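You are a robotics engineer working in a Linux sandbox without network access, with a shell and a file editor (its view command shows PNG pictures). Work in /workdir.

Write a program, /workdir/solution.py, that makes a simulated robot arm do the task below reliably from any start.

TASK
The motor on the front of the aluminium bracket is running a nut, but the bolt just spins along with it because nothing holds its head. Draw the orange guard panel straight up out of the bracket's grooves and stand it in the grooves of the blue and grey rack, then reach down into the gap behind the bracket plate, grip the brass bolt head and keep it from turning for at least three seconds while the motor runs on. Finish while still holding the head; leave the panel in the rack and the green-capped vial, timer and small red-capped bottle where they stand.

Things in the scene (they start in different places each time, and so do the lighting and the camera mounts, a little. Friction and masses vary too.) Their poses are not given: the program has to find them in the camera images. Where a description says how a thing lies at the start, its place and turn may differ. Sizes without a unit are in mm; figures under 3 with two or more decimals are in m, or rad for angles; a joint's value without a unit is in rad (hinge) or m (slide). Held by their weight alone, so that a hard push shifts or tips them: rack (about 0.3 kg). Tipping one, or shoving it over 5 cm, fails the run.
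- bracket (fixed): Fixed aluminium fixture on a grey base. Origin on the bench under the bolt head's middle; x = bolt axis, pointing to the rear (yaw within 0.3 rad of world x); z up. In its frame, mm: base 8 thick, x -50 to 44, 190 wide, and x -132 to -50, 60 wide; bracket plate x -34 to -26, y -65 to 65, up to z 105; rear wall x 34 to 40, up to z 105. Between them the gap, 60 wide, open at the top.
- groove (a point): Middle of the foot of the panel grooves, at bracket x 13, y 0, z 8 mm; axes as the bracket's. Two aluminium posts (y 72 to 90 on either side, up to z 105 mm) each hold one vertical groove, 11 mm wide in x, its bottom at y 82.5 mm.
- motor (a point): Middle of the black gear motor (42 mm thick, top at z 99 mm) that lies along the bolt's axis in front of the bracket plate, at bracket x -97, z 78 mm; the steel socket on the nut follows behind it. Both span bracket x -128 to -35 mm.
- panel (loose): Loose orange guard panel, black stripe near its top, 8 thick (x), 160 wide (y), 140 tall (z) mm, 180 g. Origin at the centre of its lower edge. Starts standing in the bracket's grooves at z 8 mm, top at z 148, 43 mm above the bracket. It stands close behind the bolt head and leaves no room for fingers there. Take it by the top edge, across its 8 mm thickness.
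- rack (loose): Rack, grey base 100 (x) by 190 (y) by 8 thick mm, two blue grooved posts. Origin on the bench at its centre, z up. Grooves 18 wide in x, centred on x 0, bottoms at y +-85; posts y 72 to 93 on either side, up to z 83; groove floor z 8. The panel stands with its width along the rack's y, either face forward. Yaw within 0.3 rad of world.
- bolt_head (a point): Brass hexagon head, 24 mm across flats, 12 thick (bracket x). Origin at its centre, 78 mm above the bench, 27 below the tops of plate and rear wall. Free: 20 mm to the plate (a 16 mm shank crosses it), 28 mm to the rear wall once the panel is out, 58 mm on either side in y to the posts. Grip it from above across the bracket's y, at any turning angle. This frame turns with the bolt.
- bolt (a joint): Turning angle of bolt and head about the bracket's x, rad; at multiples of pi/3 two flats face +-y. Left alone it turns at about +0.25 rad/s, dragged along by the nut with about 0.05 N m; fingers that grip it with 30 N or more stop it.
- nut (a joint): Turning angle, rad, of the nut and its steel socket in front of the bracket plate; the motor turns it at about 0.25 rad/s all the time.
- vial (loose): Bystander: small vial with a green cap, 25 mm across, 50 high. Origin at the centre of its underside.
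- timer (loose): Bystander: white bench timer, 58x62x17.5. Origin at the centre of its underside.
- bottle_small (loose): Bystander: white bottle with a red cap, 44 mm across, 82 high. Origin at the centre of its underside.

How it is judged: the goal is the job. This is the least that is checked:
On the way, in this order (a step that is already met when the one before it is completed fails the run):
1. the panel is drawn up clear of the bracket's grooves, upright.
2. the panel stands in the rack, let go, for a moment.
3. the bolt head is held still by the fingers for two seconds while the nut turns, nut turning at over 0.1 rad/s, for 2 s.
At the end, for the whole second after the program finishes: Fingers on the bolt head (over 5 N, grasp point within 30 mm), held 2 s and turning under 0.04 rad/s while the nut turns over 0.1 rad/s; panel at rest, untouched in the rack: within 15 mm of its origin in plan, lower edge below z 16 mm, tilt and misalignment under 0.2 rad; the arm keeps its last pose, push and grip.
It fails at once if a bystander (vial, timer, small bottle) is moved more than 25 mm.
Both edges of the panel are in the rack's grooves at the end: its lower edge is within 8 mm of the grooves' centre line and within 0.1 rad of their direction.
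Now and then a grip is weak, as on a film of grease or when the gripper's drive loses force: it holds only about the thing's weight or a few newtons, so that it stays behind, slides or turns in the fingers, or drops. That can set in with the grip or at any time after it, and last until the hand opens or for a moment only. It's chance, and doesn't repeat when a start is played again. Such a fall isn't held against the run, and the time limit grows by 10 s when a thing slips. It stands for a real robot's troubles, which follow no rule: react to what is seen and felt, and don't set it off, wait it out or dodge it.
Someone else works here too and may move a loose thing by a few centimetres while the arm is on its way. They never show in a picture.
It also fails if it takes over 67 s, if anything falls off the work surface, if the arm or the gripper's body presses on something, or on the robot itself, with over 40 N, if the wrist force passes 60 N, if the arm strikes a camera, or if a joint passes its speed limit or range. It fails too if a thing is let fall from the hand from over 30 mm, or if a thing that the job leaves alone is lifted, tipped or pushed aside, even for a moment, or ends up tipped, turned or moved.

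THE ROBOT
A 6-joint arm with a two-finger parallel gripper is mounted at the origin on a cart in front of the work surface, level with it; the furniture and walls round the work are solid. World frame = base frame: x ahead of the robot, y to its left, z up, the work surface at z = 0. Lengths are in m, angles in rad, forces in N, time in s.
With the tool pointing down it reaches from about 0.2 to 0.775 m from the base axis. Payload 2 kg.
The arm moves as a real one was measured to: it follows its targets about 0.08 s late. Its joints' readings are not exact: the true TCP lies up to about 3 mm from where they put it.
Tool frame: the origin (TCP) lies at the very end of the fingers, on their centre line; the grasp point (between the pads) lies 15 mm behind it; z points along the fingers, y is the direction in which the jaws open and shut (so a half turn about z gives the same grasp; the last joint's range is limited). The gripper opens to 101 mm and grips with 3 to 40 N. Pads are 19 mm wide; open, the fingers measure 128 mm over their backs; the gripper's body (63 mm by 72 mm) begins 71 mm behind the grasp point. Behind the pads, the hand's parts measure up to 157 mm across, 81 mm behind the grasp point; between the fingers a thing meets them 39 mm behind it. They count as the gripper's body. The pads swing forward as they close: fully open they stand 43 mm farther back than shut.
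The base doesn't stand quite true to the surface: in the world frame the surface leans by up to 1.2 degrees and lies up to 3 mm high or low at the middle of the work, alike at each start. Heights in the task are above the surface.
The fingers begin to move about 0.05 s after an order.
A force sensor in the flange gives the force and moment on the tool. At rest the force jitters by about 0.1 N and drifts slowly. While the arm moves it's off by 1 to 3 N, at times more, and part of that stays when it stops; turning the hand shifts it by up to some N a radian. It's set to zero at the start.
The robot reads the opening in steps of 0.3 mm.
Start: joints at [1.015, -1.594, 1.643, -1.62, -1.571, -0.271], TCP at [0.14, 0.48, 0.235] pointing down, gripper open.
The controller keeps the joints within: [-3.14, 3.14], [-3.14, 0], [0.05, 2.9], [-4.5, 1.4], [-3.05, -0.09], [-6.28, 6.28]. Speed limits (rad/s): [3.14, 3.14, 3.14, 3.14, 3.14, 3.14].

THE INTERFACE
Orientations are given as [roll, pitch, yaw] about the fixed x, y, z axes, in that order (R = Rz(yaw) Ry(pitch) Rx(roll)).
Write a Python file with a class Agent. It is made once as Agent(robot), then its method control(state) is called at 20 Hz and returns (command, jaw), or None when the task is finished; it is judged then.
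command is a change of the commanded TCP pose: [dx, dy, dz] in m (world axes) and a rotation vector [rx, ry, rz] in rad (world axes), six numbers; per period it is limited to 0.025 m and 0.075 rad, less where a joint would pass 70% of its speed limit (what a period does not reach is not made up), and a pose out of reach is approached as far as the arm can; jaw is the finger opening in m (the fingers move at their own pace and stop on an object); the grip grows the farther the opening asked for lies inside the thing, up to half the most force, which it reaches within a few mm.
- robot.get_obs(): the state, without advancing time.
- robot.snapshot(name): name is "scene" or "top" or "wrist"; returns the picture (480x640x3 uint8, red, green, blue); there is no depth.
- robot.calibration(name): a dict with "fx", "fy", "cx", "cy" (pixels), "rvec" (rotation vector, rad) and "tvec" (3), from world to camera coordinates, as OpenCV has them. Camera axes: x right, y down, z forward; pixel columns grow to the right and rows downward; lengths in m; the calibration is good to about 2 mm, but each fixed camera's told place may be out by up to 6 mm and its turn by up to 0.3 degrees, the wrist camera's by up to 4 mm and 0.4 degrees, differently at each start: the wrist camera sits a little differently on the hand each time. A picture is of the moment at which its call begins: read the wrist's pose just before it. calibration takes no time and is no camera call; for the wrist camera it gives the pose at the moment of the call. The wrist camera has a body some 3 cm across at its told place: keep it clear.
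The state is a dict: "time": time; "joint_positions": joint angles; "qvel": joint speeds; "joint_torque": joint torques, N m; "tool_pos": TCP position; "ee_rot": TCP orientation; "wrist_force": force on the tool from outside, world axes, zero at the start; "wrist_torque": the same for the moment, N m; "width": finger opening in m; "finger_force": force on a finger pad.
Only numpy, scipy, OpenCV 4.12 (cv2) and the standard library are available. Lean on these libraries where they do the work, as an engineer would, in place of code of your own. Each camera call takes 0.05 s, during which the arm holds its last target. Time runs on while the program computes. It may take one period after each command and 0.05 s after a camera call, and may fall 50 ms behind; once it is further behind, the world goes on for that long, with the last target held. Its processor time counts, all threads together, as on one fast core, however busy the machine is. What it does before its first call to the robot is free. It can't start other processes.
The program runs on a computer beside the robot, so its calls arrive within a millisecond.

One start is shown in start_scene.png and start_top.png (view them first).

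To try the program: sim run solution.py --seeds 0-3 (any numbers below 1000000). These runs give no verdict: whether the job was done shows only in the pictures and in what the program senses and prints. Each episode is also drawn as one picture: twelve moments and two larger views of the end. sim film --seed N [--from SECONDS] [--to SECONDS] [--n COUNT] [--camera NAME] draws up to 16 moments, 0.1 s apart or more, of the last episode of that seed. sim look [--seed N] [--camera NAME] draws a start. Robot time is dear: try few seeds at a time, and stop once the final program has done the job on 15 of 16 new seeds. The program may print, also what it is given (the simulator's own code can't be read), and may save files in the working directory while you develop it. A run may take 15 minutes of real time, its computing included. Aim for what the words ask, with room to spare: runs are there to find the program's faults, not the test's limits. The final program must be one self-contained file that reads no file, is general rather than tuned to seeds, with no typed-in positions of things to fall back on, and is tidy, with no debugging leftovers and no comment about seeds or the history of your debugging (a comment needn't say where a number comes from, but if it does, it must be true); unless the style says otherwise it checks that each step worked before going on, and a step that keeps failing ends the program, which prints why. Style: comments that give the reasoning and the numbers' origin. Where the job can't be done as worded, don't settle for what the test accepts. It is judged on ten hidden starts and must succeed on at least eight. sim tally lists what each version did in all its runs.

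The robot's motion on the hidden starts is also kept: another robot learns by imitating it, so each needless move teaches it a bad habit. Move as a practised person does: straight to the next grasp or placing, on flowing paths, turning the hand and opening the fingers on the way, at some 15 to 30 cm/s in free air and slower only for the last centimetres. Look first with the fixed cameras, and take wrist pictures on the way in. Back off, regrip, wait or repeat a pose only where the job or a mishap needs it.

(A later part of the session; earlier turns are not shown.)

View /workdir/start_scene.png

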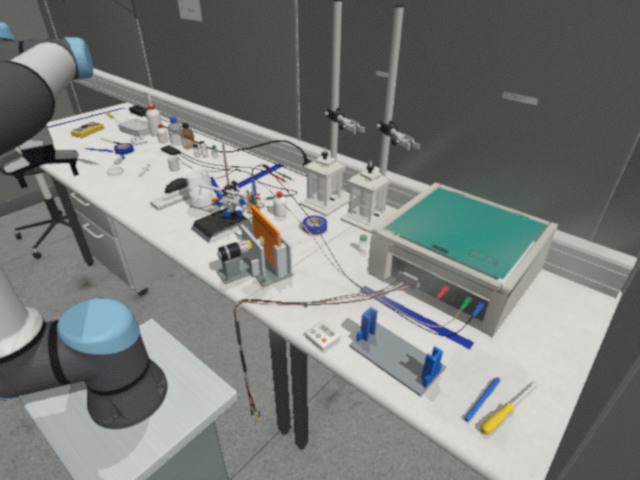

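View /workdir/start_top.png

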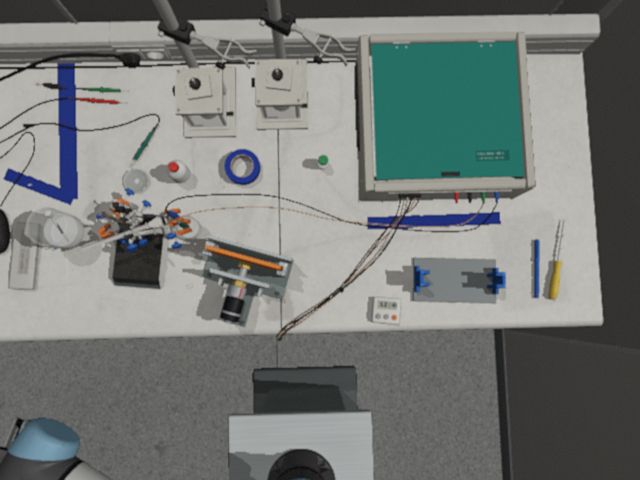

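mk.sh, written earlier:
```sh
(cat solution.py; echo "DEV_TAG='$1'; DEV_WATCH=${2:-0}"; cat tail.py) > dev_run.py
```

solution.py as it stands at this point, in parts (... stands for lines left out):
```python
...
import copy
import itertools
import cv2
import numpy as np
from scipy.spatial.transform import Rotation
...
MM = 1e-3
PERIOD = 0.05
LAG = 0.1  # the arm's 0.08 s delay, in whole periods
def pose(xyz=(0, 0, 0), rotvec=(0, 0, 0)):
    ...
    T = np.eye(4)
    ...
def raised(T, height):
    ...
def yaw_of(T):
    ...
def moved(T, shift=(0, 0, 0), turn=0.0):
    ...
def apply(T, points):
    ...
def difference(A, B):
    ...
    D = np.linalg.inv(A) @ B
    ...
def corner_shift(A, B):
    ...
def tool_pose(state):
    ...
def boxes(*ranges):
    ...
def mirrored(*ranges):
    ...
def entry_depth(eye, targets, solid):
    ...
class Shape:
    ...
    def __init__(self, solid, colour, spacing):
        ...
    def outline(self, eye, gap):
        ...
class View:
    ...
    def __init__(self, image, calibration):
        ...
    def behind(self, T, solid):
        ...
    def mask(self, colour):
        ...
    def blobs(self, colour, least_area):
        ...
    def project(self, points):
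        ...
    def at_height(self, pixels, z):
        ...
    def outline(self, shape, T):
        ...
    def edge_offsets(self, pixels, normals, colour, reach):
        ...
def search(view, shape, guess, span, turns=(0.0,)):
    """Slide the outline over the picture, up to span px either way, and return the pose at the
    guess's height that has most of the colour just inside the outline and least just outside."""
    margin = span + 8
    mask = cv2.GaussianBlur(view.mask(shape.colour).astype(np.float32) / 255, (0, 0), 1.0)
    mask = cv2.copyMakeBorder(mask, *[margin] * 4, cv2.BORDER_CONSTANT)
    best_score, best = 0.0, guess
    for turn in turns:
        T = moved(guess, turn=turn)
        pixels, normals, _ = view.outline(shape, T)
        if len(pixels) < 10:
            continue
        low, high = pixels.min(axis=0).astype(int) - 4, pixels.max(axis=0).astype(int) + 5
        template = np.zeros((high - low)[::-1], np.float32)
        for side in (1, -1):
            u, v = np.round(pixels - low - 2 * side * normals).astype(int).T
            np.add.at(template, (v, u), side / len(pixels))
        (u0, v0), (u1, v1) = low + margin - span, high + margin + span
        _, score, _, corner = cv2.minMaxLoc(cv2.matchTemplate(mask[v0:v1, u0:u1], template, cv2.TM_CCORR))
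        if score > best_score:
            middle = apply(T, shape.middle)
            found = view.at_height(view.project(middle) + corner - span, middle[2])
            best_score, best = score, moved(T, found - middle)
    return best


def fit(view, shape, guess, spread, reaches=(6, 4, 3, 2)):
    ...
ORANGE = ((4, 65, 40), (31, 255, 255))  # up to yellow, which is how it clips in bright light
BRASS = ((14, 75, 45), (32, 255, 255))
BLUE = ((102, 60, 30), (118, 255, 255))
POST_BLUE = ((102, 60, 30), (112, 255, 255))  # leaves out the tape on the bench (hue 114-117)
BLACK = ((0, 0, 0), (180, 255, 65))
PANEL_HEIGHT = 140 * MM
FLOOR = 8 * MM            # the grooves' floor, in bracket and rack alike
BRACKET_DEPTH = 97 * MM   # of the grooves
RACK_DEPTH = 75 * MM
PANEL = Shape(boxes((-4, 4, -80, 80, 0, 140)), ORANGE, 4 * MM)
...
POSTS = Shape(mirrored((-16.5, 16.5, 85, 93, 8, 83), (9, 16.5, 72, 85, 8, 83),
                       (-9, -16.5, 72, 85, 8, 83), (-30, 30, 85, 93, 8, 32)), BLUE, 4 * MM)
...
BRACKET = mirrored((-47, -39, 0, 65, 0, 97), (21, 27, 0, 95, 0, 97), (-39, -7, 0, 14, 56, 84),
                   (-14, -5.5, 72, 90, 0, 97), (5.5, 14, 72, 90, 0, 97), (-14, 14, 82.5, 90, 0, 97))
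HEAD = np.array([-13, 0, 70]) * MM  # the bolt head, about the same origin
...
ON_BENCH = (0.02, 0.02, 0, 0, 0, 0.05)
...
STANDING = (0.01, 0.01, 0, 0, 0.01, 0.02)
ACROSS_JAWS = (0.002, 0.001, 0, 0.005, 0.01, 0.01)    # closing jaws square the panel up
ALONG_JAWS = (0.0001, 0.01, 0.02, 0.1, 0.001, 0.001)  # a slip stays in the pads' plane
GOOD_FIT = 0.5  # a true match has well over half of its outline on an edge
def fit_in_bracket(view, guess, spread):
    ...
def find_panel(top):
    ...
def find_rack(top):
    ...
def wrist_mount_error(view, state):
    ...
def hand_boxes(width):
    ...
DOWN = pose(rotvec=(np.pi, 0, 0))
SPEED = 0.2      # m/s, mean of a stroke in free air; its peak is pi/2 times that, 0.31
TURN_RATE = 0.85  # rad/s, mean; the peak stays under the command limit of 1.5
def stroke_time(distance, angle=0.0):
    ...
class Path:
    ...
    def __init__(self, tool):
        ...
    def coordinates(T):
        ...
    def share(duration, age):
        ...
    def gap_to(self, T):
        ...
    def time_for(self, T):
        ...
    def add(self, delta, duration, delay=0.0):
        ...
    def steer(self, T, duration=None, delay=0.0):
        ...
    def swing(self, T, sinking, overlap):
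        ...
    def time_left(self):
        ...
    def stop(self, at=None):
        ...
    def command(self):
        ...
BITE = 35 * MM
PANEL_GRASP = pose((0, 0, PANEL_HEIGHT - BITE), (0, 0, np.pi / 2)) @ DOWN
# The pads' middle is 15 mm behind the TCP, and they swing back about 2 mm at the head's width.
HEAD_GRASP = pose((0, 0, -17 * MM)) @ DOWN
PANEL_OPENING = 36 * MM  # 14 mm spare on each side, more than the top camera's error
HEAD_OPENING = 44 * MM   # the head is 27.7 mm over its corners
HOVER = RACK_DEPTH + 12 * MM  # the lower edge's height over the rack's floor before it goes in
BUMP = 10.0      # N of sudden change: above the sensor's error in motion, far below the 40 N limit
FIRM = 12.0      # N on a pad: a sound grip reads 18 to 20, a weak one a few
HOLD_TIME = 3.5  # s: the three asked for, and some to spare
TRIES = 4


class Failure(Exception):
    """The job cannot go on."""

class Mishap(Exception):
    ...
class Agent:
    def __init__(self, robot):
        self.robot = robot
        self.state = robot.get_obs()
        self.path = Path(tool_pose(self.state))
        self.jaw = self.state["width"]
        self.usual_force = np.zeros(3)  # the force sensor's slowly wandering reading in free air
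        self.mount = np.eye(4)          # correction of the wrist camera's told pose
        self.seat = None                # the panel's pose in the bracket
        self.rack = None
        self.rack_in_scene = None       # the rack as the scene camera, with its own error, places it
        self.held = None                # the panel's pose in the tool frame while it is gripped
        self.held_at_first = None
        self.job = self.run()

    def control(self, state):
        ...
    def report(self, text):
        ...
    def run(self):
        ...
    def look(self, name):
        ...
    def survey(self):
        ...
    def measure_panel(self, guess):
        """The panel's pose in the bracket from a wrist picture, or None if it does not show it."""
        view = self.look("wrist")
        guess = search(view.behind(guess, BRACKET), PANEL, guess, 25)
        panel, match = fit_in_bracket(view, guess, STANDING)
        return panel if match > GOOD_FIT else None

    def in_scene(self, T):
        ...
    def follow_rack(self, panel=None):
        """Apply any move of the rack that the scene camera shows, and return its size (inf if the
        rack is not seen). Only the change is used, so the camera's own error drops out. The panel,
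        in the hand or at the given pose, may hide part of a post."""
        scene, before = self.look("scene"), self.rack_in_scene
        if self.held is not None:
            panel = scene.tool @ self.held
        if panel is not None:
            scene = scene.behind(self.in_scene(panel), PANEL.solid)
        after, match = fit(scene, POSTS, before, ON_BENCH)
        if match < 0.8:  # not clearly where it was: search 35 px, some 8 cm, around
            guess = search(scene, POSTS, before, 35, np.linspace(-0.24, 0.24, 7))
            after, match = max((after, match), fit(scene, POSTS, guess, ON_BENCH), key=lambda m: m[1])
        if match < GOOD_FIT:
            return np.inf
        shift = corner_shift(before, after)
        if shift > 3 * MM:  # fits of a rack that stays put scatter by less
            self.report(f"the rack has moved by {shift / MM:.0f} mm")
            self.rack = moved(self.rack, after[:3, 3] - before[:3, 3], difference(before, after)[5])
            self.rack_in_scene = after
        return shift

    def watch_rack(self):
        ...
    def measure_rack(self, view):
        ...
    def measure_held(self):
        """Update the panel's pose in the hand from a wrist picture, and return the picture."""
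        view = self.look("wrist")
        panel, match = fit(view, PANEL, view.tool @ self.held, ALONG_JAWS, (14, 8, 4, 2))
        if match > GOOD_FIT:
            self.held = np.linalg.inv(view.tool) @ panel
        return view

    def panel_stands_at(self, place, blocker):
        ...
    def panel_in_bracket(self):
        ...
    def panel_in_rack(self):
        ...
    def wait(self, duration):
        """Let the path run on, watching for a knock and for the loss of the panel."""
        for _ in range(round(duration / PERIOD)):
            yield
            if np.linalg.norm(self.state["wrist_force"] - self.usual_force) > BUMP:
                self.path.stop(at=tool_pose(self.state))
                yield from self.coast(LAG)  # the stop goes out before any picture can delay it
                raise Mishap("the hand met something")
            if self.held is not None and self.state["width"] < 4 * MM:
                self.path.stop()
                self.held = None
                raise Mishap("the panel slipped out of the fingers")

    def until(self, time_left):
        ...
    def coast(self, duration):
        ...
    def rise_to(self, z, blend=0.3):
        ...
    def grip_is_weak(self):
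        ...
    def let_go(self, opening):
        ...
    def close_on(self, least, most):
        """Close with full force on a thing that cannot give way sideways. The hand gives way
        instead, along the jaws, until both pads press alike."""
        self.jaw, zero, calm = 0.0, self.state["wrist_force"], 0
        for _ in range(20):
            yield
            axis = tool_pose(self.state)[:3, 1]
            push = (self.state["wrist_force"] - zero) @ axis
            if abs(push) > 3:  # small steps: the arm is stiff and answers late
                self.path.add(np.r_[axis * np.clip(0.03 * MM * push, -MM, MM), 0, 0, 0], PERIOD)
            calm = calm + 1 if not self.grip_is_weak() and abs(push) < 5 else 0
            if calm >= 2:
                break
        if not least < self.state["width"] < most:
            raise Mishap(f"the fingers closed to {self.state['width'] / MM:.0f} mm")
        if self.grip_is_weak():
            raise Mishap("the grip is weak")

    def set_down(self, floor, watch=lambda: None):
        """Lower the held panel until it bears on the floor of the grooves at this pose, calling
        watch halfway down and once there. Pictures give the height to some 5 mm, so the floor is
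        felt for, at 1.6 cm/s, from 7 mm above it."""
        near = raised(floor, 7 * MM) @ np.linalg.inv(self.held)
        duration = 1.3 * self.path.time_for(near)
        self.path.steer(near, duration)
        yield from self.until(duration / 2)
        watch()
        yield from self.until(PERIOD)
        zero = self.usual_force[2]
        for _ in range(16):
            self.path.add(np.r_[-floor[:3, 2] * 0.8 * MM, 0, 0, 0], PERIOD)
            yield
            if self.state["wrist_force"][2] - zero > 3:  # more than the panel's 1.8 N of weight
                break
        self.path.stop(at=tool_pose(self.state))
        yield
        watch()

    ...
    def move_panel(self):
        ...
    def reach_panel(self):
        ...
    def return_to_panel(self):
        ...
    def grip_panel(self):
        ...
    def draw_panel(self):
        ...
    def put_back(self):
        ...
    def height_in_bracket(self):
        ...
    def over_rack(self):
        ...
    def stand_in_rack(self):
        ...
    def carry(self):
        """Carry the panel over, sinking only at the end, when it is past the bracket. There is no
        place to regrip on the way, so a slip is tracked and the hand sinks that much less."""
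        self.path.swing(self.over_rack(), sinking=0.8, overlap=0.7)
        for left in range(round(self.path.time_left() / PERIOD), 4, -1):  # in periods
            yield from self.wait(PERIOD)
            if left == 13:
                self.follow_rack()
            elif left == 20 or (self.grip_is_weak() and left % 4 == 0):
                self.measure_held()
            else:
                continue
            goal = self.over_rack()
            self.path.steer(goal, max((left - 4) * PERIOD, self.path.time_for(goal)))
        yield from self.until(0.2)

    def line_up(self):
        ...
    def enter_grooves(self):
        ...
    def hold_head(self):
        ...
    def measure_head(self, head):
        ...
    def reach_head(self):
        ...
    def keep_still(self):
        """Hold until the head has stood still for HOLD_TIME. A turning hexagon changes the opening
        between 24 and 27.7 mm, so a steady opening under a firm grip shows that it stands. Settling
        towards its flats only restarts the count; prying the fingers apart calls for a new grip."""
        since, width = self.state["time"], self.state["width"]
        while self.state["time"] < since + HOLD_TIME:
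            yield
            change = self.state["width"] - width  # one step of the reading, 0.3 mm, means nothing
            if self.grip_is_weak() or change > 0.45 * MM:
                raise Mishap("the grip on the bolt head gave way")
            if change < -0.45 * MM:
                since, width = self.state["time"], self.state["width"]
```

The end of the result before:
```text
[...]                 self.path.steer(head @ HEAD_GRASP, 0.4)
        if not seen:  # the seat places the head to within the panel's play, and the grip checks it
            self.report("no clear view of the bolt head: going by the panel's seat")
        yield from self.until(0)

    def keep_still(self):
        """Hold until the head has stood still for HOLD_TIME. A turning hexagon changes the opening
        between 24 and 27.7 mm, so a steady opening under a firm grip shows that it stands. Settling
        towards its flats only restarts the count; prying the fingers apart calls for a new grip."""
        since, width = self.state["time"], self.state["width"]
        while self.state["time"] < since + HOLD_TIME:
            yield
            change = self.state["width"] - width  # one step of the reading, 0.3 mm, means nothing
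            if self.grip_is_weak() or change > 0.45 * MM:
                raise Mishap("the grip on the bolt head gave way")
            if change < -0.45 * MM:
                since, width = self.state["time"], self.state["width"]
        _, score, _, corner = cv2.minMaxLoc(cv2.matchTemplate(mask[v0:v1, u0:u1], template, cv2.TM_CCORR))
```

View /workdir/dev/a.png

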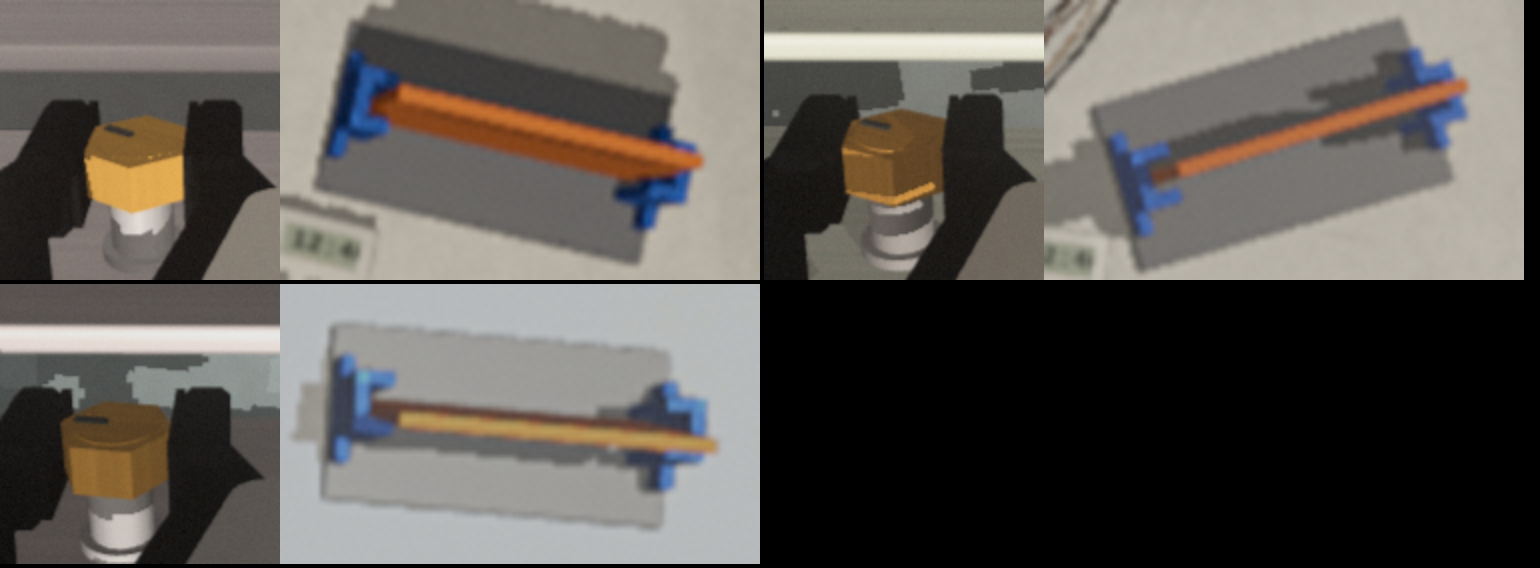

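```bash
cd /workdir; cat > ed.py <<'E'
s=open('solution.py').read()
def rep(a,b):
    global s
    assert s.count(a)==1,a
    s=s.replace(a,b)
def block(a,b,new):
    global s
    i=s.index(a);j=s.index(b,i);s=s[:i]+new+s[j:]
rep('''        _, score, _, corner = cv2.minMaxLoc(cv2.matchTemplate(mask[v0:v1, u0:u1], template, cv2.TM_CCORR))
''','''        scores = cv2.matchTemplate(mask[v0:v1, u0:u1], template, cv2.TM_CCORR)
        _, score, _, corner = cv2.minMaxLoc(scores)
''')
rep('''        self.held_at_first = None
''','''        self.held_at_first = None
        self.held_in_doubt = False      # the grip has been weak since that pose was measured
''')
rep('''        view = self.look("wrist")
        panel, match = fit(view, PANEL, view.tool @ self.held''','''        view, self.held_in_doubt = self.look("wrist"), False
        panel, match = fit(view, PANEL, view.tool @ self.held''')
rep('''                raise Mishap("the panel slipped out of the fingers")
''','''                raise Mishap("the panel slipped out of the fingers")
            self.held_in_doubt = self.held is not None and (self.held_in_doubt or self.grip_is_weak())
''')
rep("(self.grip_is_weak() and left % 4 == 0)","(self.held_in_doubt and left % 3 == 0)")
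block("        self.jaw, zero, calm = ","        if not least <",'''        self.jaw, zero, calm = 0.0, self.state["wrist_force"], 0
        for _ in range(20):
            before = self.state["width"]
            yield
            width, axis = self.state["width"], tool_pose(self.state)[:3, 1]
            push = (self.state["wrist_force"] - zero) @ axis
            if abs(push) > 3:  # small steps: the arm is stiff and answers late
                self.path.add(np.r_[axis * np.clip(0.03 * MM * push, -MM, MM), 0, 0, 0], PERIOD)
            calm = calm + 1 if width < most and abs(width - before) < WIDTH_NOISE and abs(push) < 5 else 0
            if calm >= (4 if self.grip_is_weak() else 1):  # the force may need a moment to build up
                break
''')
block("        near = raised(floor, 7 * MM)","        zero = self.usual_force",'''        near = raised(floor, 7 * MM)
        goal = near @ np.linalg.inv(self.held)
        periods = round(1.3 * self.path.time_for(goal) / PERIOD)  # gentler than in free air
        self.path.steer(goal, periods * PERIOD)
        for left in range(periods - 1, 0, -1):
            yield from self.wait(PERIOD)
            if left == periods // 2:
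                watch()
            if left == periods - 3 or (self.held_in_doubt and left % 3 == 0):
                self.measure_held()  # a panel that has slid down would meet the floor early
                self.path.steer(near @ np.linalg.inv(self.held), max(left * PERIOD, 0.2))
''')
rep("HOLD_TIME = 3.5  #","WIDTH_NOISE = 0.45 * MM  # one step of the opening's reading, 0.3 mm, means nothing\nHOLD_TIME = 3.5  #")
rep('''width  # one step of the reading, 0.3 mm, means nothing''','width')
rep("change > 0.45 * MM","change > WIDTH_NOISE");rep("change < -0.45 * MM","change < -WIDTH_NOISE")
open('solution.py','w').write(s)
E
python3 ed.py; python3 -m pyflakes solution.py; awk 'length>105' solution.py
sh mk.sh g 0; cat >> dev_run.py <<'E'
_S={}
def INJECT(s,st,r):
    # test only: brief loss of grip force while entering the rack
    p=st['tool_pos']
    if s.held is not None and p[1]<-.15 and p[2]<.19 and _S.get('b',0)<2:
        _S['b']=_S.get('b',0)+1;print('inject',st['time']);return r[0],.0080
    return r
E
sim run dev_run.py --seeds 10 | grep -v drawn; python3 an.py dev/r_g_5928.pkl 7.2 9.6 1 | cut -c1-140 | tail -52
```

```text
            calm = calm + 1 if width < most and abs(width - before) < WIDTH_NOISE and abs(push) < 5 else 0
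seed 10: ran (16.65 s)
  peaks (forces smoothed over 0.04 s; joint_speed as a share of its limit): {'wrist_N': 4.36, 'joint_speed': 0.61}
  printed:
    inject 7.6
    inject 7.65
     7.85 s  the panel slipped out of the fingers
     8.15 s  the rack has moved by 4 mm
    15.10 s  done: the panel stands in the rack and the bolt head is held
    dev/r_g_5928.pkl
1 run
7.40 scene posts [ 472.4   -296.8      0.       0.      -0.      -0.093] d [-0.188 -0.03   0.     0.     0.    -0.483] 0.95
7.70 scene posts [ 472.7   -296.7      0.       0.      -0.      -0.092] d [0.094 0.144 0.    0.    0.    0.494] 0.92
8.15 wrist panel [538.1    93.      8.      0.013  -0.003  -0.216] d [0. 0. 0. 0. 0. 0.] 0.0
8.15 wrist panel [538.1    93.      8.      0.013  -0.003  -0.216] d [0. 0. 0. 0. 0. 0.] 0.0
8.15 scene panel [581.7   107.9     7.7     0.064  -0.014  -0.215] d [ 0.878  1.375  0.124 -0.149 52.766  0.624] 0.16
8.15 scene posts [ 473.1   -293.2      0.       0.      -0.      -0.091] d [0.193 3.633 0.    0.    0.    1.137] 0.95
8.15 scene panel [ 473.2   -294.4      7.8      0.001    0.002   -0.098] d [  0.123  -1.172  -0.19   -3.035 -11.541  -0.275] 0.97
15.10 scene posts [ 473.1   -293.4      0.       0.      -0.      -0.093] d [-0.022 -0.154  0.     0.     0.    -1.612] 0.95
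15.10 scene panel [ 473.5   -294.3      7.9     -0.001    0.      -0.1  ] d [  0.443  -1.044  -0.141  -1.371 -13.623  -1.527] 0.97
7.20 [ 465.8 -300.5  203.2] v0.05 [ 0.  -0.4 -1.5] w7.4 f18.5 j0 cpu0 [ -0.8  -0.1 105.2]
7.25 [ 465.7 -301.6  200.3] v0.06 [-0.2 -1.4 -1.7] w7.4 f18.5 j0 cpu0 [ -0.8  -0.1 105.2]
7.30 [ 465.7 -302.   197.5] v0.06 [-0.6 -1.1 -1.7] w7.4 f18.5 j0 cpu0 [ -0.8  -0.1 105.2]
7.35 [ 465.9 -302.2  195.3] v0.04 [-0.5 -0.3 -0.9] w7.4 f18.5 j0 cpu0 [ -0.8  -0.1 105.2]
7.40 [ 466.  -302.2  193.6] v0.03 [-0.3  0.1 -0.9] w7.4 f18.5 j0 cpu10 [ -0.8  -0.1 105.2]
7.50 [ 466.  -302.2  191.5] v0.02 [-0.4 -0.4 -0.7] w7.4 f18.5 j0 cpu1 [ -0.8  -0.1 105.2]
7.55 [ 466.1 -302.3  190.5] v0.02 [-0.7 -0.7 -0.9] w7.4 f18.5 j0 cpu0 [ -0.8  -0.1 105.2]
7.60 [ 466.  -302.3  189.2] v0.03 [-0.6 -0.5 -1.2] w7.4 f18.5 j0 cpu0 [ -0.8  -0.1 105.2]
7.65 [ 466.  -302.3  187.7] v0.03 [-0.3 -0.4 -1.4] w7.4 f18.5 j0 cpu1 [ -0.8  -0.1 105.2]
7.70 [ 466.  -302.3  186.2] v0.03 [-0.1 -0.8 -0.4] w8.0 f0.3 j0 cpu10 [ -0.8  -0.1 105.2]
7.80 [ 465.9 -302.3  184.1] v0.02 [ 0.  -0.3  0.1] w8.0 f0.0 j0 cpu0 [ -0.8  -0.1 105.2]
7.85 [ 466.  -302.4  183.6] v0.01 [-0.1 -0.4  0.6] w2.8 f0.0 j36 cpu1 
7.90 [ 466.  -302.4  182.4] v0.02 [-0.5 -0.6 -0.4] w0.0 f0.0 j36 cpu0 
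7.95 [ 465.9 -302.3  181.5] v0.02 [-0.5 -0.2  0.3] w5.1 f0.0 j36 cpu0 
8.00 [ 465.9 -302.3  181.3] v0.00 [-0.5 -0.6  0.4] w11.4 f0.0 j36 cpu0 
8.05 [ 466.  -302.3  181.3] v0.00 [-0.5 -0.3  0.7] w17.9 f0.0 j36 cpu0 
8.10 [ 466.  -302.3  181.3] v0.00 [-0.2 -0.4  0.6] w24.1 f0.0 j36 cpu1 
8.15 [ 466.  -302.3  181.3] v0.00 [-0.5 -0.3  0.7] w30.4 f0.0 j44 cpu51 
8.40 [ 466.  -302.2  181.3] v0.00 [-0.4 -0.6  0.7] w36.1 f0.0 j44 cpu0 
8.45 [ 466.1 -301.8  181.3] v0.01 [-0.4 -0.8  0.3] w41.2 f0.0 j44 cpu0 
8.50 [ 466.2 -300.6  181.3] v0.03 [-0.2 -1.7 -0.2] w44.0 f0.0 j44 cpu1 
8.55 [ 466.6 -298.2  181.3] v0.05 [-0.3 -1.4 -0.2] w44.0 f0.0 j44 cpu0 
8.60 [ 467.1 -294.6  181.2] v0.07 [-0.9 -1.4  1. ] w44.0 f0.0 j44 cpu0 
8.65 [ 467.9 -289.9  181.3] v0.10 [-0.9 -1.4  1. ] w44.0 f0.0 j44 cpu0 
8.70 [ 468.7 -284.   181.3] v0.12 [-1.1 -1.2  0.2] w44.0 f0.0 j44 cpu0 
8.75 [ 469.8 -277.   181.3] v0.14 [-1.1 -1.7 -1. ] w44.0 f0.0 j44 cpu0 
8.80 [ 471.  -268.9  181.3] v0.16 [-1.  -2.2 -1.4] w44.0 f0.0 j44 cpu0 
8.85 [ 472.4 -259.9  181.3] v0.18 [-1.4 -0.3 -0.9] w44.0 f0.0 j44 cpu0 
8.90 [ 474.  -249.9  181.3] v0.20 [-2.1 -0.5 -0.7] w44.0 f0.0 j44 cpu0 
8.95 [ 475.6 -239.   181.3] v0.22 [-1.7 -0.7 -1.1] w44.0 f0.0 j44 cpu0 
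9.00 [ 477.4 -227.2  181.3] v0.24 [-1.   0.4 -0.1] w44.0 f0.0 j44 cpu0 
9.05 [ 479.3 -214.8  181.3] v0.25 [-0.6  0.2 -0.8] w44.0 f0.0 j44 cpu0 
9.10 [ 481.3 -201.6  181.3] v0.27 [-0.2 -0.7  0. ] w44.0 f0.0 j44 cpu0 
9.15 [ 483.4 -187.8  181.3] v0.28 [0.4 1.1 0.7] w44.0 f0.0 j44 cpu0 
9.20 [ 485.6 -173.6  181.3] v0.29 [-0.3  0.1 -1.2] w44.0 f0.0 j44 cpu0 
9.25 [ 487.8 -158.9  181.3] v0.30 [ 0.2 -0.5  0.5] w44.0 f0.0 j44 cpu0 
9.30 [ 490.1 -143.8  181.4] v0.30 [ 0.3 -0.6 -0.8] w44.0 f0.0 j44 cpu0 
9.35 [ 492.4 -128.5  181.4] v0.31 [ 0.3 -0.8 -1.1] w44.0 f0.0 j44 cpu0 
9.40 [ 494.8 -113.1  181.4] v0.31 [-0.6 -0.3  0.5] w44.0 f0.0 j44 cpu0 
9.45 [497.1 -97.6 181.4] v0.31 [ 0.3 -0.3 -1.5] w44.0 f0.0 j44 cpu0 
9.50 [499.4 -82.2 181.4] v0.31 [-0.2 -1.3 -0.1] w44.0 f0.0 j44 cpu0 
9.55 [501.7 -66.8 181.4] v0.31 [-0.1  1.6 -0.3] w44.0 f0.0 j44 cpu0 
9.60 [504.  -51.7 181.4] v0.31 [0.4 1.2 0.1] w44.0 f0.0 j44 cpu0
```

```bash
cd /workdir; python3 - <<'E'
s=open('solution.py').read()
a="            calm = calm + 1 if width < most and abs(width - before) < WIDTH_NOISE and abs(push) < 5 else 0\n"
s=s.replace(a,"            stopped = width < most and abs(width - before) < WIDTH_NOISE\n            calm = calm + 1 if stopped and abs(push) < 5 else 0\n")
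open('solution.py','w').write(s)
E
sim run solution.py --seeds 300-307 | grep -v drawn
cat > ends.py <<'E'
import cv2,glob,sys,numpy as np
T=[]
for s in range(int(sys.argv[1]),int(sys.argv[2])+1):
    im=cv2.imread(sorted(glob.glob('pics/film_*_%d.png'%s))[-1]);e=im[675:]
    a=cv2.resize(e[200:340,180:320],(300,300));b=cv2.resize(e[110:320,760:1160],(572,300),interpolation=cv2.INTER_CUBIC)
    T.append(cv2.putText(np.hstack([a,b]),str(s),(3,22),0,.8,(0,255,255),2))
cv2.imwrite('dev/a.png',np.vstack([np.hstack(T[i:i+2]) for i in range(0,len(T),2)]))
E
python3 ends.py 300 307
```

View /workdir/dev/a.png

```text
seed 300: ran (19.35 s)
  peaks (forces smoothed over 0.04 s; joint_speed as a share of its limit): {'wrist_N': 7.93, 'joint_speed': 0.52}; upsets: ['rack was moved 15 mm at 7.3 s']
  printed:
     7.55 s  the rack has moved by 15 mm
    17.95 s  done: the panel stands in the rack and the bolt head is held
seed 301: ran (17.5 s)
  peaks (forces smoothed over 0.04 s; joint_speed as a share of its limit): {'wrist_N': 23.18, 'joint_speed': 0.56}; upsets: ['rack was moved 23 mm at 6.4 s']
  printed:
     6.45 s  the rack has moved by 22 mm
    16.10 s  done: the panel stands in the rack and the bolt head is held
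seed 302: ran (18.75 s)
  peaks (forces smoothed over 0.04 s; joint_speed as a share of its limit): {'wrist_N': 14.09, 'joint_speed': 0.48}; upsets: ['rack was moved 35 mm at 6.7 s']
  printed:
     6.90 s  the rack has moved by 34 mm
    17.35 s  done: the panel stands in the rack and the bolt head is held
seed 303: ran (18.15 s)
  peaks (forces smoothed over 0.04 s; joint_speed as a share of its limit): {'wrist_N': 9.2, 'joint_speed': 0.55}
  printed:
    16.75 s  done: the panel stands in the rack and the bolt head is held
seed 304: ran (18.8 s)
  peaks (forces smoothed over 0.04 s; joint_speed as a share of its limit): {'wrist_N': 8.19, 'joint_speed': 0.44}
  printed:
    17.40 s  done: the panel stands in the rack and the bolt head is held
seed 305: ran (17.7 s)
  peaks (forces smoothed over 0.04 s; joint_speed as a share of its limit): {'wrist_N': 9.7, 'joint_speed': 0.57}; upsets: ['rack was moved 32 mm at 6.1 s']
  printed:
     6.40 s  the rack has moved by 32 mm
    16.30 s  done: the panel stands in the rack and the bolt head is held
seed 306: ran (17.85 s)
  peaks (forces smoothed over 0.04 s; joint_speed as a share of its limit): {'wrist_N': 13.99, 'joint_speed': 0.58}; upsets: ['rack was moved 31 mm at 6.1 s']
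  printed:
     6.45 s  the rack has moved by 31 mm
    16.45 s  done: the panel stands in the rack and the bolt head is held
seed 307: ran (18.85 s)
  peaks (forces smoothed over 0.04 s; joint_speed as a share of its limit): {'wrist_N': 11.12, 'joint_speed': 0.51}
  printed:
    17.45 s  done: the panel stands in the rack and the bolt head is held
8 run
```

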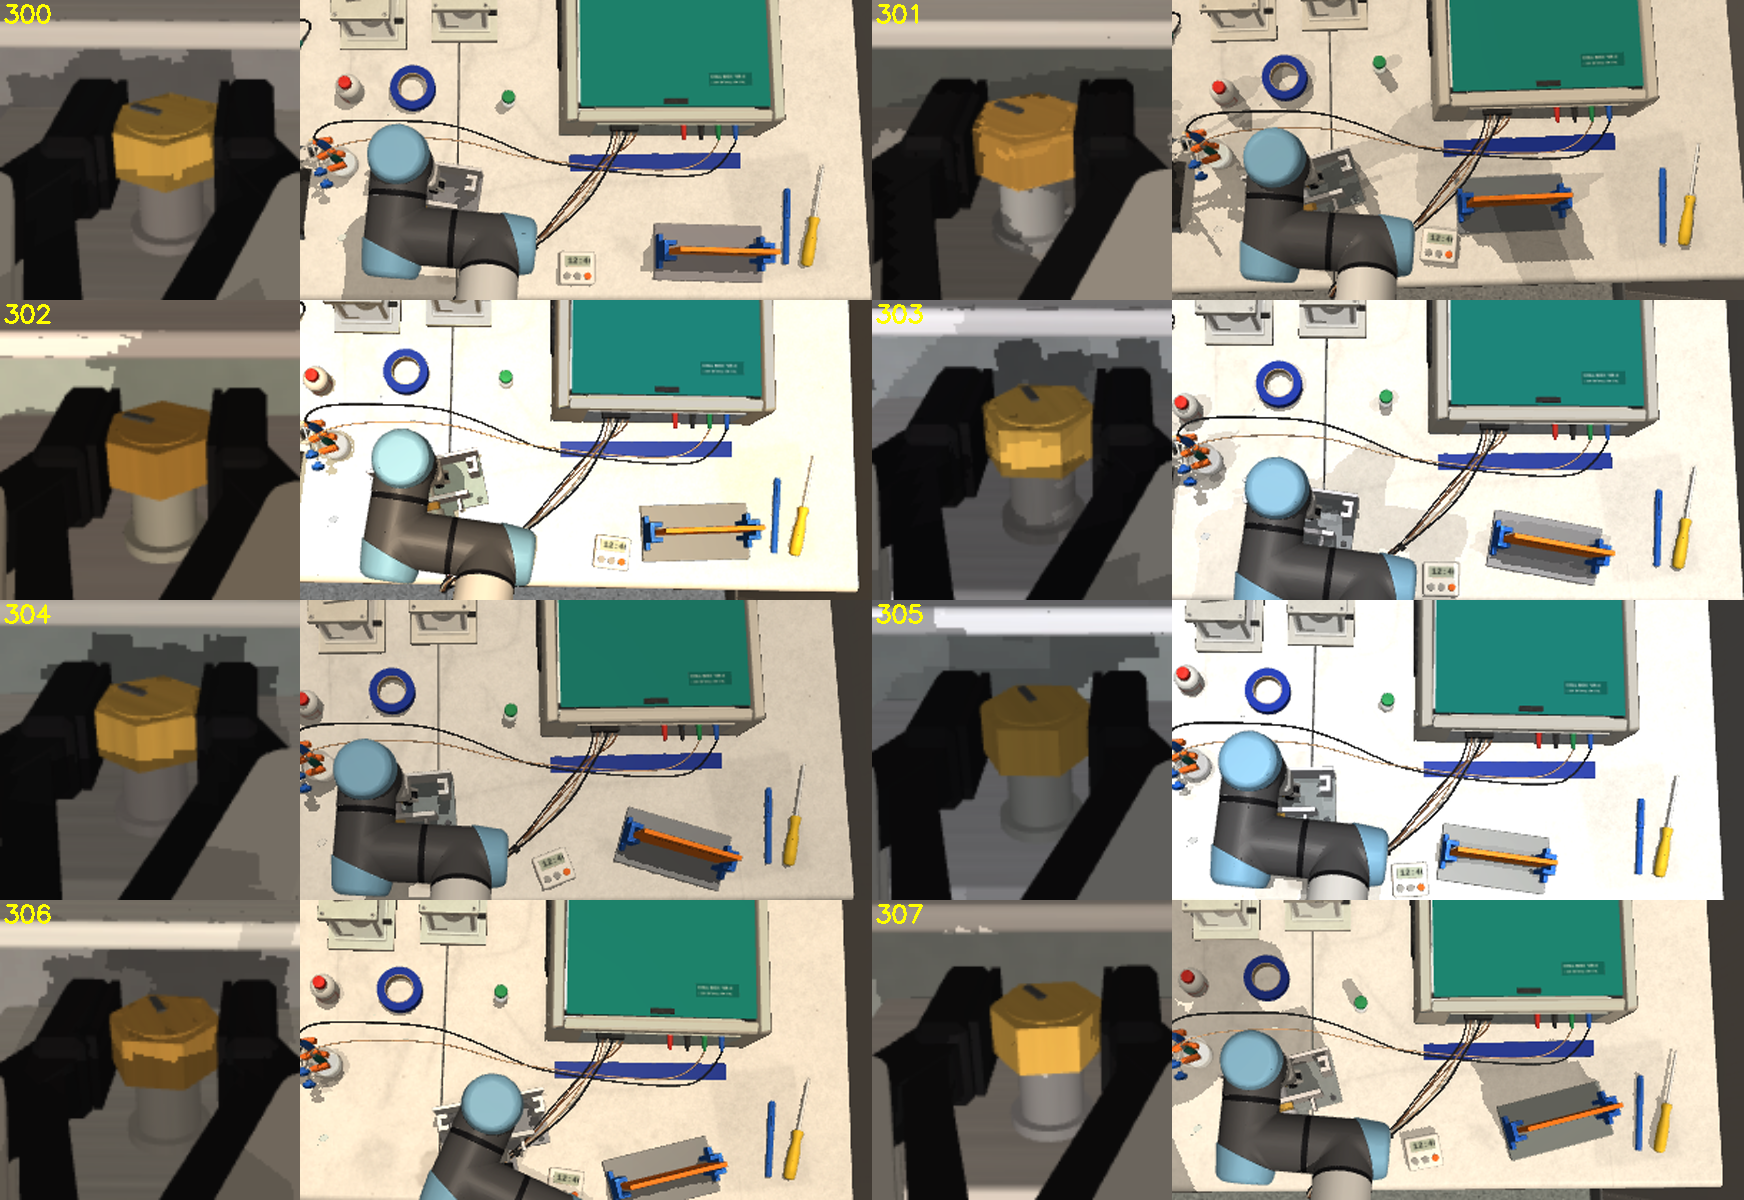

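```bash
cd /workdir; sim run solution.py --seeds 308-315 | grep -v drawn; python3 ends.py 308 315; sim tally | tail -30
```

View /workdir/dev/a.png

```text
seed 308: ran (17.65 s)
  peaks (forces smoothed over 0.04 s; joint_speed as a share of its limit): {'wrist_N': 12.08, 'joint_speed': 0.58}; upsets: ['rack was moved 21 mm at 6.3 s']
  printed:
     6.40 s  the rack has moved by 21 mm
    16.25 s  done: the panel stands in the rack and the bolt head is held
seed 309: ran (19.5 s)
  peaks (forces smoothed over 0.04 s; joint_speed as a share of its limit): {'wrist_N': 8.95, 'joint_speed': 0.58}
  printed:
     4.40 s  the panel is slipping in the fingers
    18.10 s  done: the panel stands in the rack and the bolt head is held
seed 310: ran (18.4 s)
  peaks (forces smoothed over 0.04 s; joint_speed as a share of its limit): {'wrist_N': 14.8, 'joint_speed': 0.53}
  printed:
    17.00 s  done: the panel stands in the rack and the bolt head is held
seed 311: ran (18.4 s)
  peaks (forces smoothed over 0.04 s; joint_speed as a share of its limit): {'wrist_N': 16.73, 'joint_speed': 0.6}
  printed:
    17.00 s  done: the panel stands in the rack and the bolt head is held
seed 312: ran (18.8 s)
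  peaks (forces smoothed over 0.04 s; joint_speed as a share of its limit): {'wrist_N': 12.35, 'joint_speed': 0.59}; upsets: ['rack was moved 31 mm at 7.2 s']
  printed:
     7.20 s  the rack has moved by 32 mm
    17.40 s  done: the panel stands in the rack and the bolt head is held
seed 313: ran (17.85 s)
  peaks (forces smoothed over 0.04 s; joint_speed as a share of its limit): {'wrist_N': 13.95, 'joint_speed': 0.58}; upsets: ['rack was moved 16 mm at 6.1 s']
  printed:
     6.50 s  the rack has moved by 16 mm
    16.45 s  done: the panel stands in the rack and the bolt head is held
seed 314: ran (18.1 s)
  peaks (forces smoothed over 0.04 s; joint_speed as a share of its limit): {'wrist_N': 18.6, 'joint_speed': 0.59}; upsets: ['rack was moved 18 mm at 6.4 s']
  printed:
     6.75 s  the rack has moved by 18 mm
    16.70 s  done: the panel stands in the rack and the bolt head is held
seed 315: ran (18.55 s)
  peaks (forces smoothed over 0.04 s; joint_speed as a share of its limit): {'wrist_N': 6.09, 'joint_speed': 0.54}
  printed:
    17.15 s  the rack has moved by 3 mm
    17.15 s  done: the panel stands in the rack and the bolt head is held
8 run
version 1, probe.py: 6 runs, on seeds 0-5; peak wrist force 0 N, highest fall 0 mm, largest shift of a thing to be left alone 0 mm
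version 2, probe2.py: 2 runs, on seeds 0,4; peak wrist force 3 N, highest fall 0 mm, largest shift of a thing to be left alone 0 mm
version 3, dev_run.py: 2 runs, on seeds 0-1; peak wrist force 14 N, highest fall 0 mm, largest shift of a thing to be left alone 0 mm
version 4, dev_run.py: 6 runs, on seeds 2-7; peak wrist force 51 N, highest fall 0 mm, largest shift of a thing to be left alone 0 mm
version 5, dev_run.py: 2 runs, on seeds 2-3; peak wrist force 12 N, highest fall 0 mm, largest shift of a thing to be left alone 0 mm
version 6, dev_run.py: 2 runs, on seeds 8-9; peak wrist force 9 N, highest fall 40 mm, largest shift of a thing to be left alone 0 mm
version 7, dev_run.py: 8 runs, on seeds 8,10-14,115,125; peak wrist force 30 N, highest fall 0 mm, largest shift of a thing to be left alone 0 mm
version 8, dev_run.py: 8 runs, on seeds 200-207; peak wrist force 14 N, highest fall 0 mm, largest shift of a thing to be left alone 0 mm
version 9, dev_run.py: 2 runs, on seeds 203,206; peak wrist force 10 N, highest fall 0 mm, largest shift of a thing to be left alone 0 mm
version 10, dev_run.py: 1 runs, on seeds 15; peak wrist force 19 N, highest fall 70 mm, largest shift of a thing to be left alone 0 mm
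version 11, dev_run.py: 1 runs, on seeds 10; peak wrist force 4 N, highest fall 34 mm, largest shift of a thing to be left alone 0 mm
version 12, solution.py as it stands: 16 runs, on seeds 300-315; peak wrist force 23 N, highest fall 0 mm, largest shift of a thing to be left alone 0 mm
```

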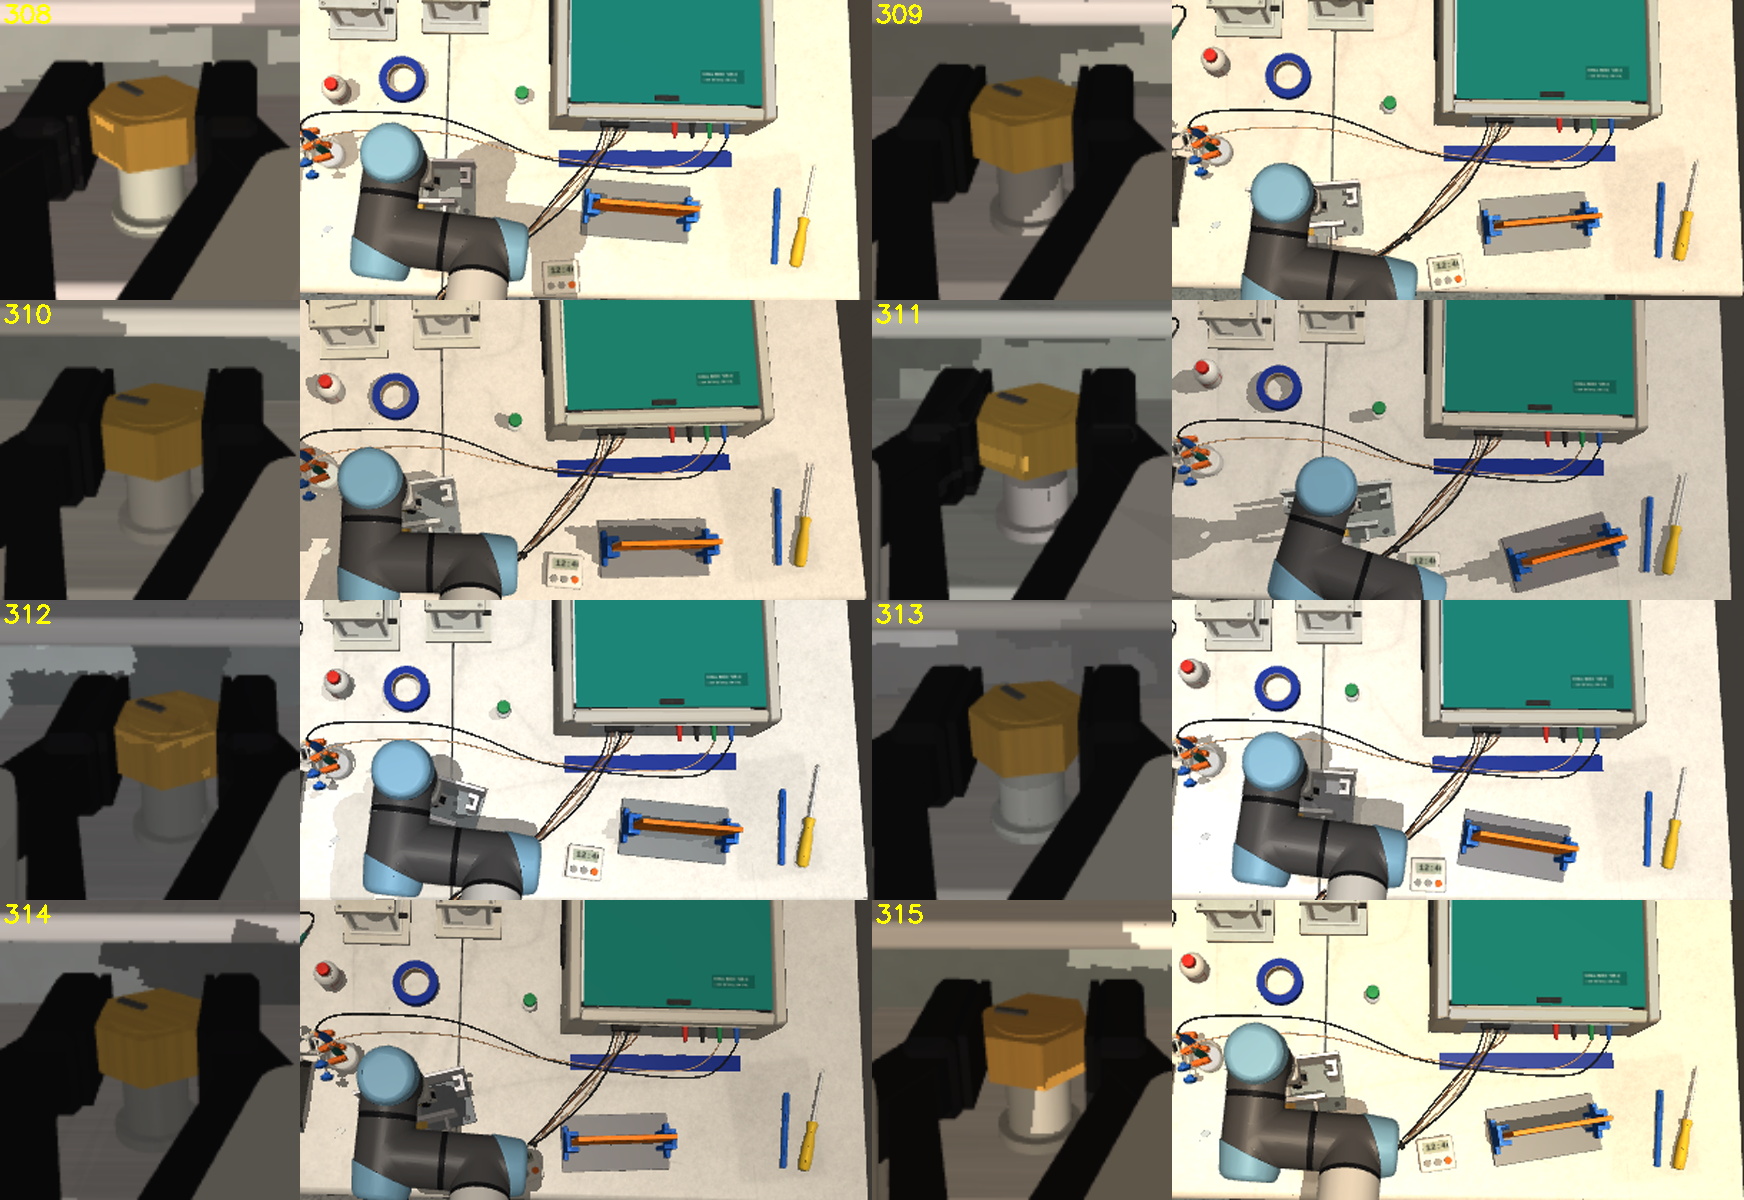

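```bash
cd /workdir; cp solution.py dev/tested.py; sed -i 's/# fits of a rack that stays put scatter by less/# fits of a rack that stays put seldom differ by more/; s/a sound grip reads 18 to 20/a sound grip reads 17 to 20/' solution.py; diff dev/tested.py solution.py; python3 -c "
import ast;print(ast.dump(ast.parse(open('solution.py').read()))==ast.dump(ast.parse(open('dev/tested.py').read())))"; mv probe*.py t[0-9].py v.py vis.py an.py sm.py mv.py ed.py ends.py tail.py mk.sh dev_run.py dev/; rm -rf __pycache__; ls; sim tally | tail -2
```

```text
402c402
< FIRM = 12.0      # N on a pad: a sound grip reads 18 to 20, a weak one a few
---
> FIRM = 12.0      # N on a pad: a sound grip reads 17 to 20, a weak one a few
510c510
<         if shift > 3 * MM:  # fits of a rack that stays put scatter by less
---
>         if shift > 3 * MM:  # fits of a rack that stays put seldom differ by more
True
dev
pics
solution.py
start_scene.png
start_top.png
version 12, solution.py: 16 runs, on seeds 300-315; peak wrist force 23 N, highest fall 0 mm, largest shift of a thing to be left alone 0 mm
The program as it stands hasn't run.
```

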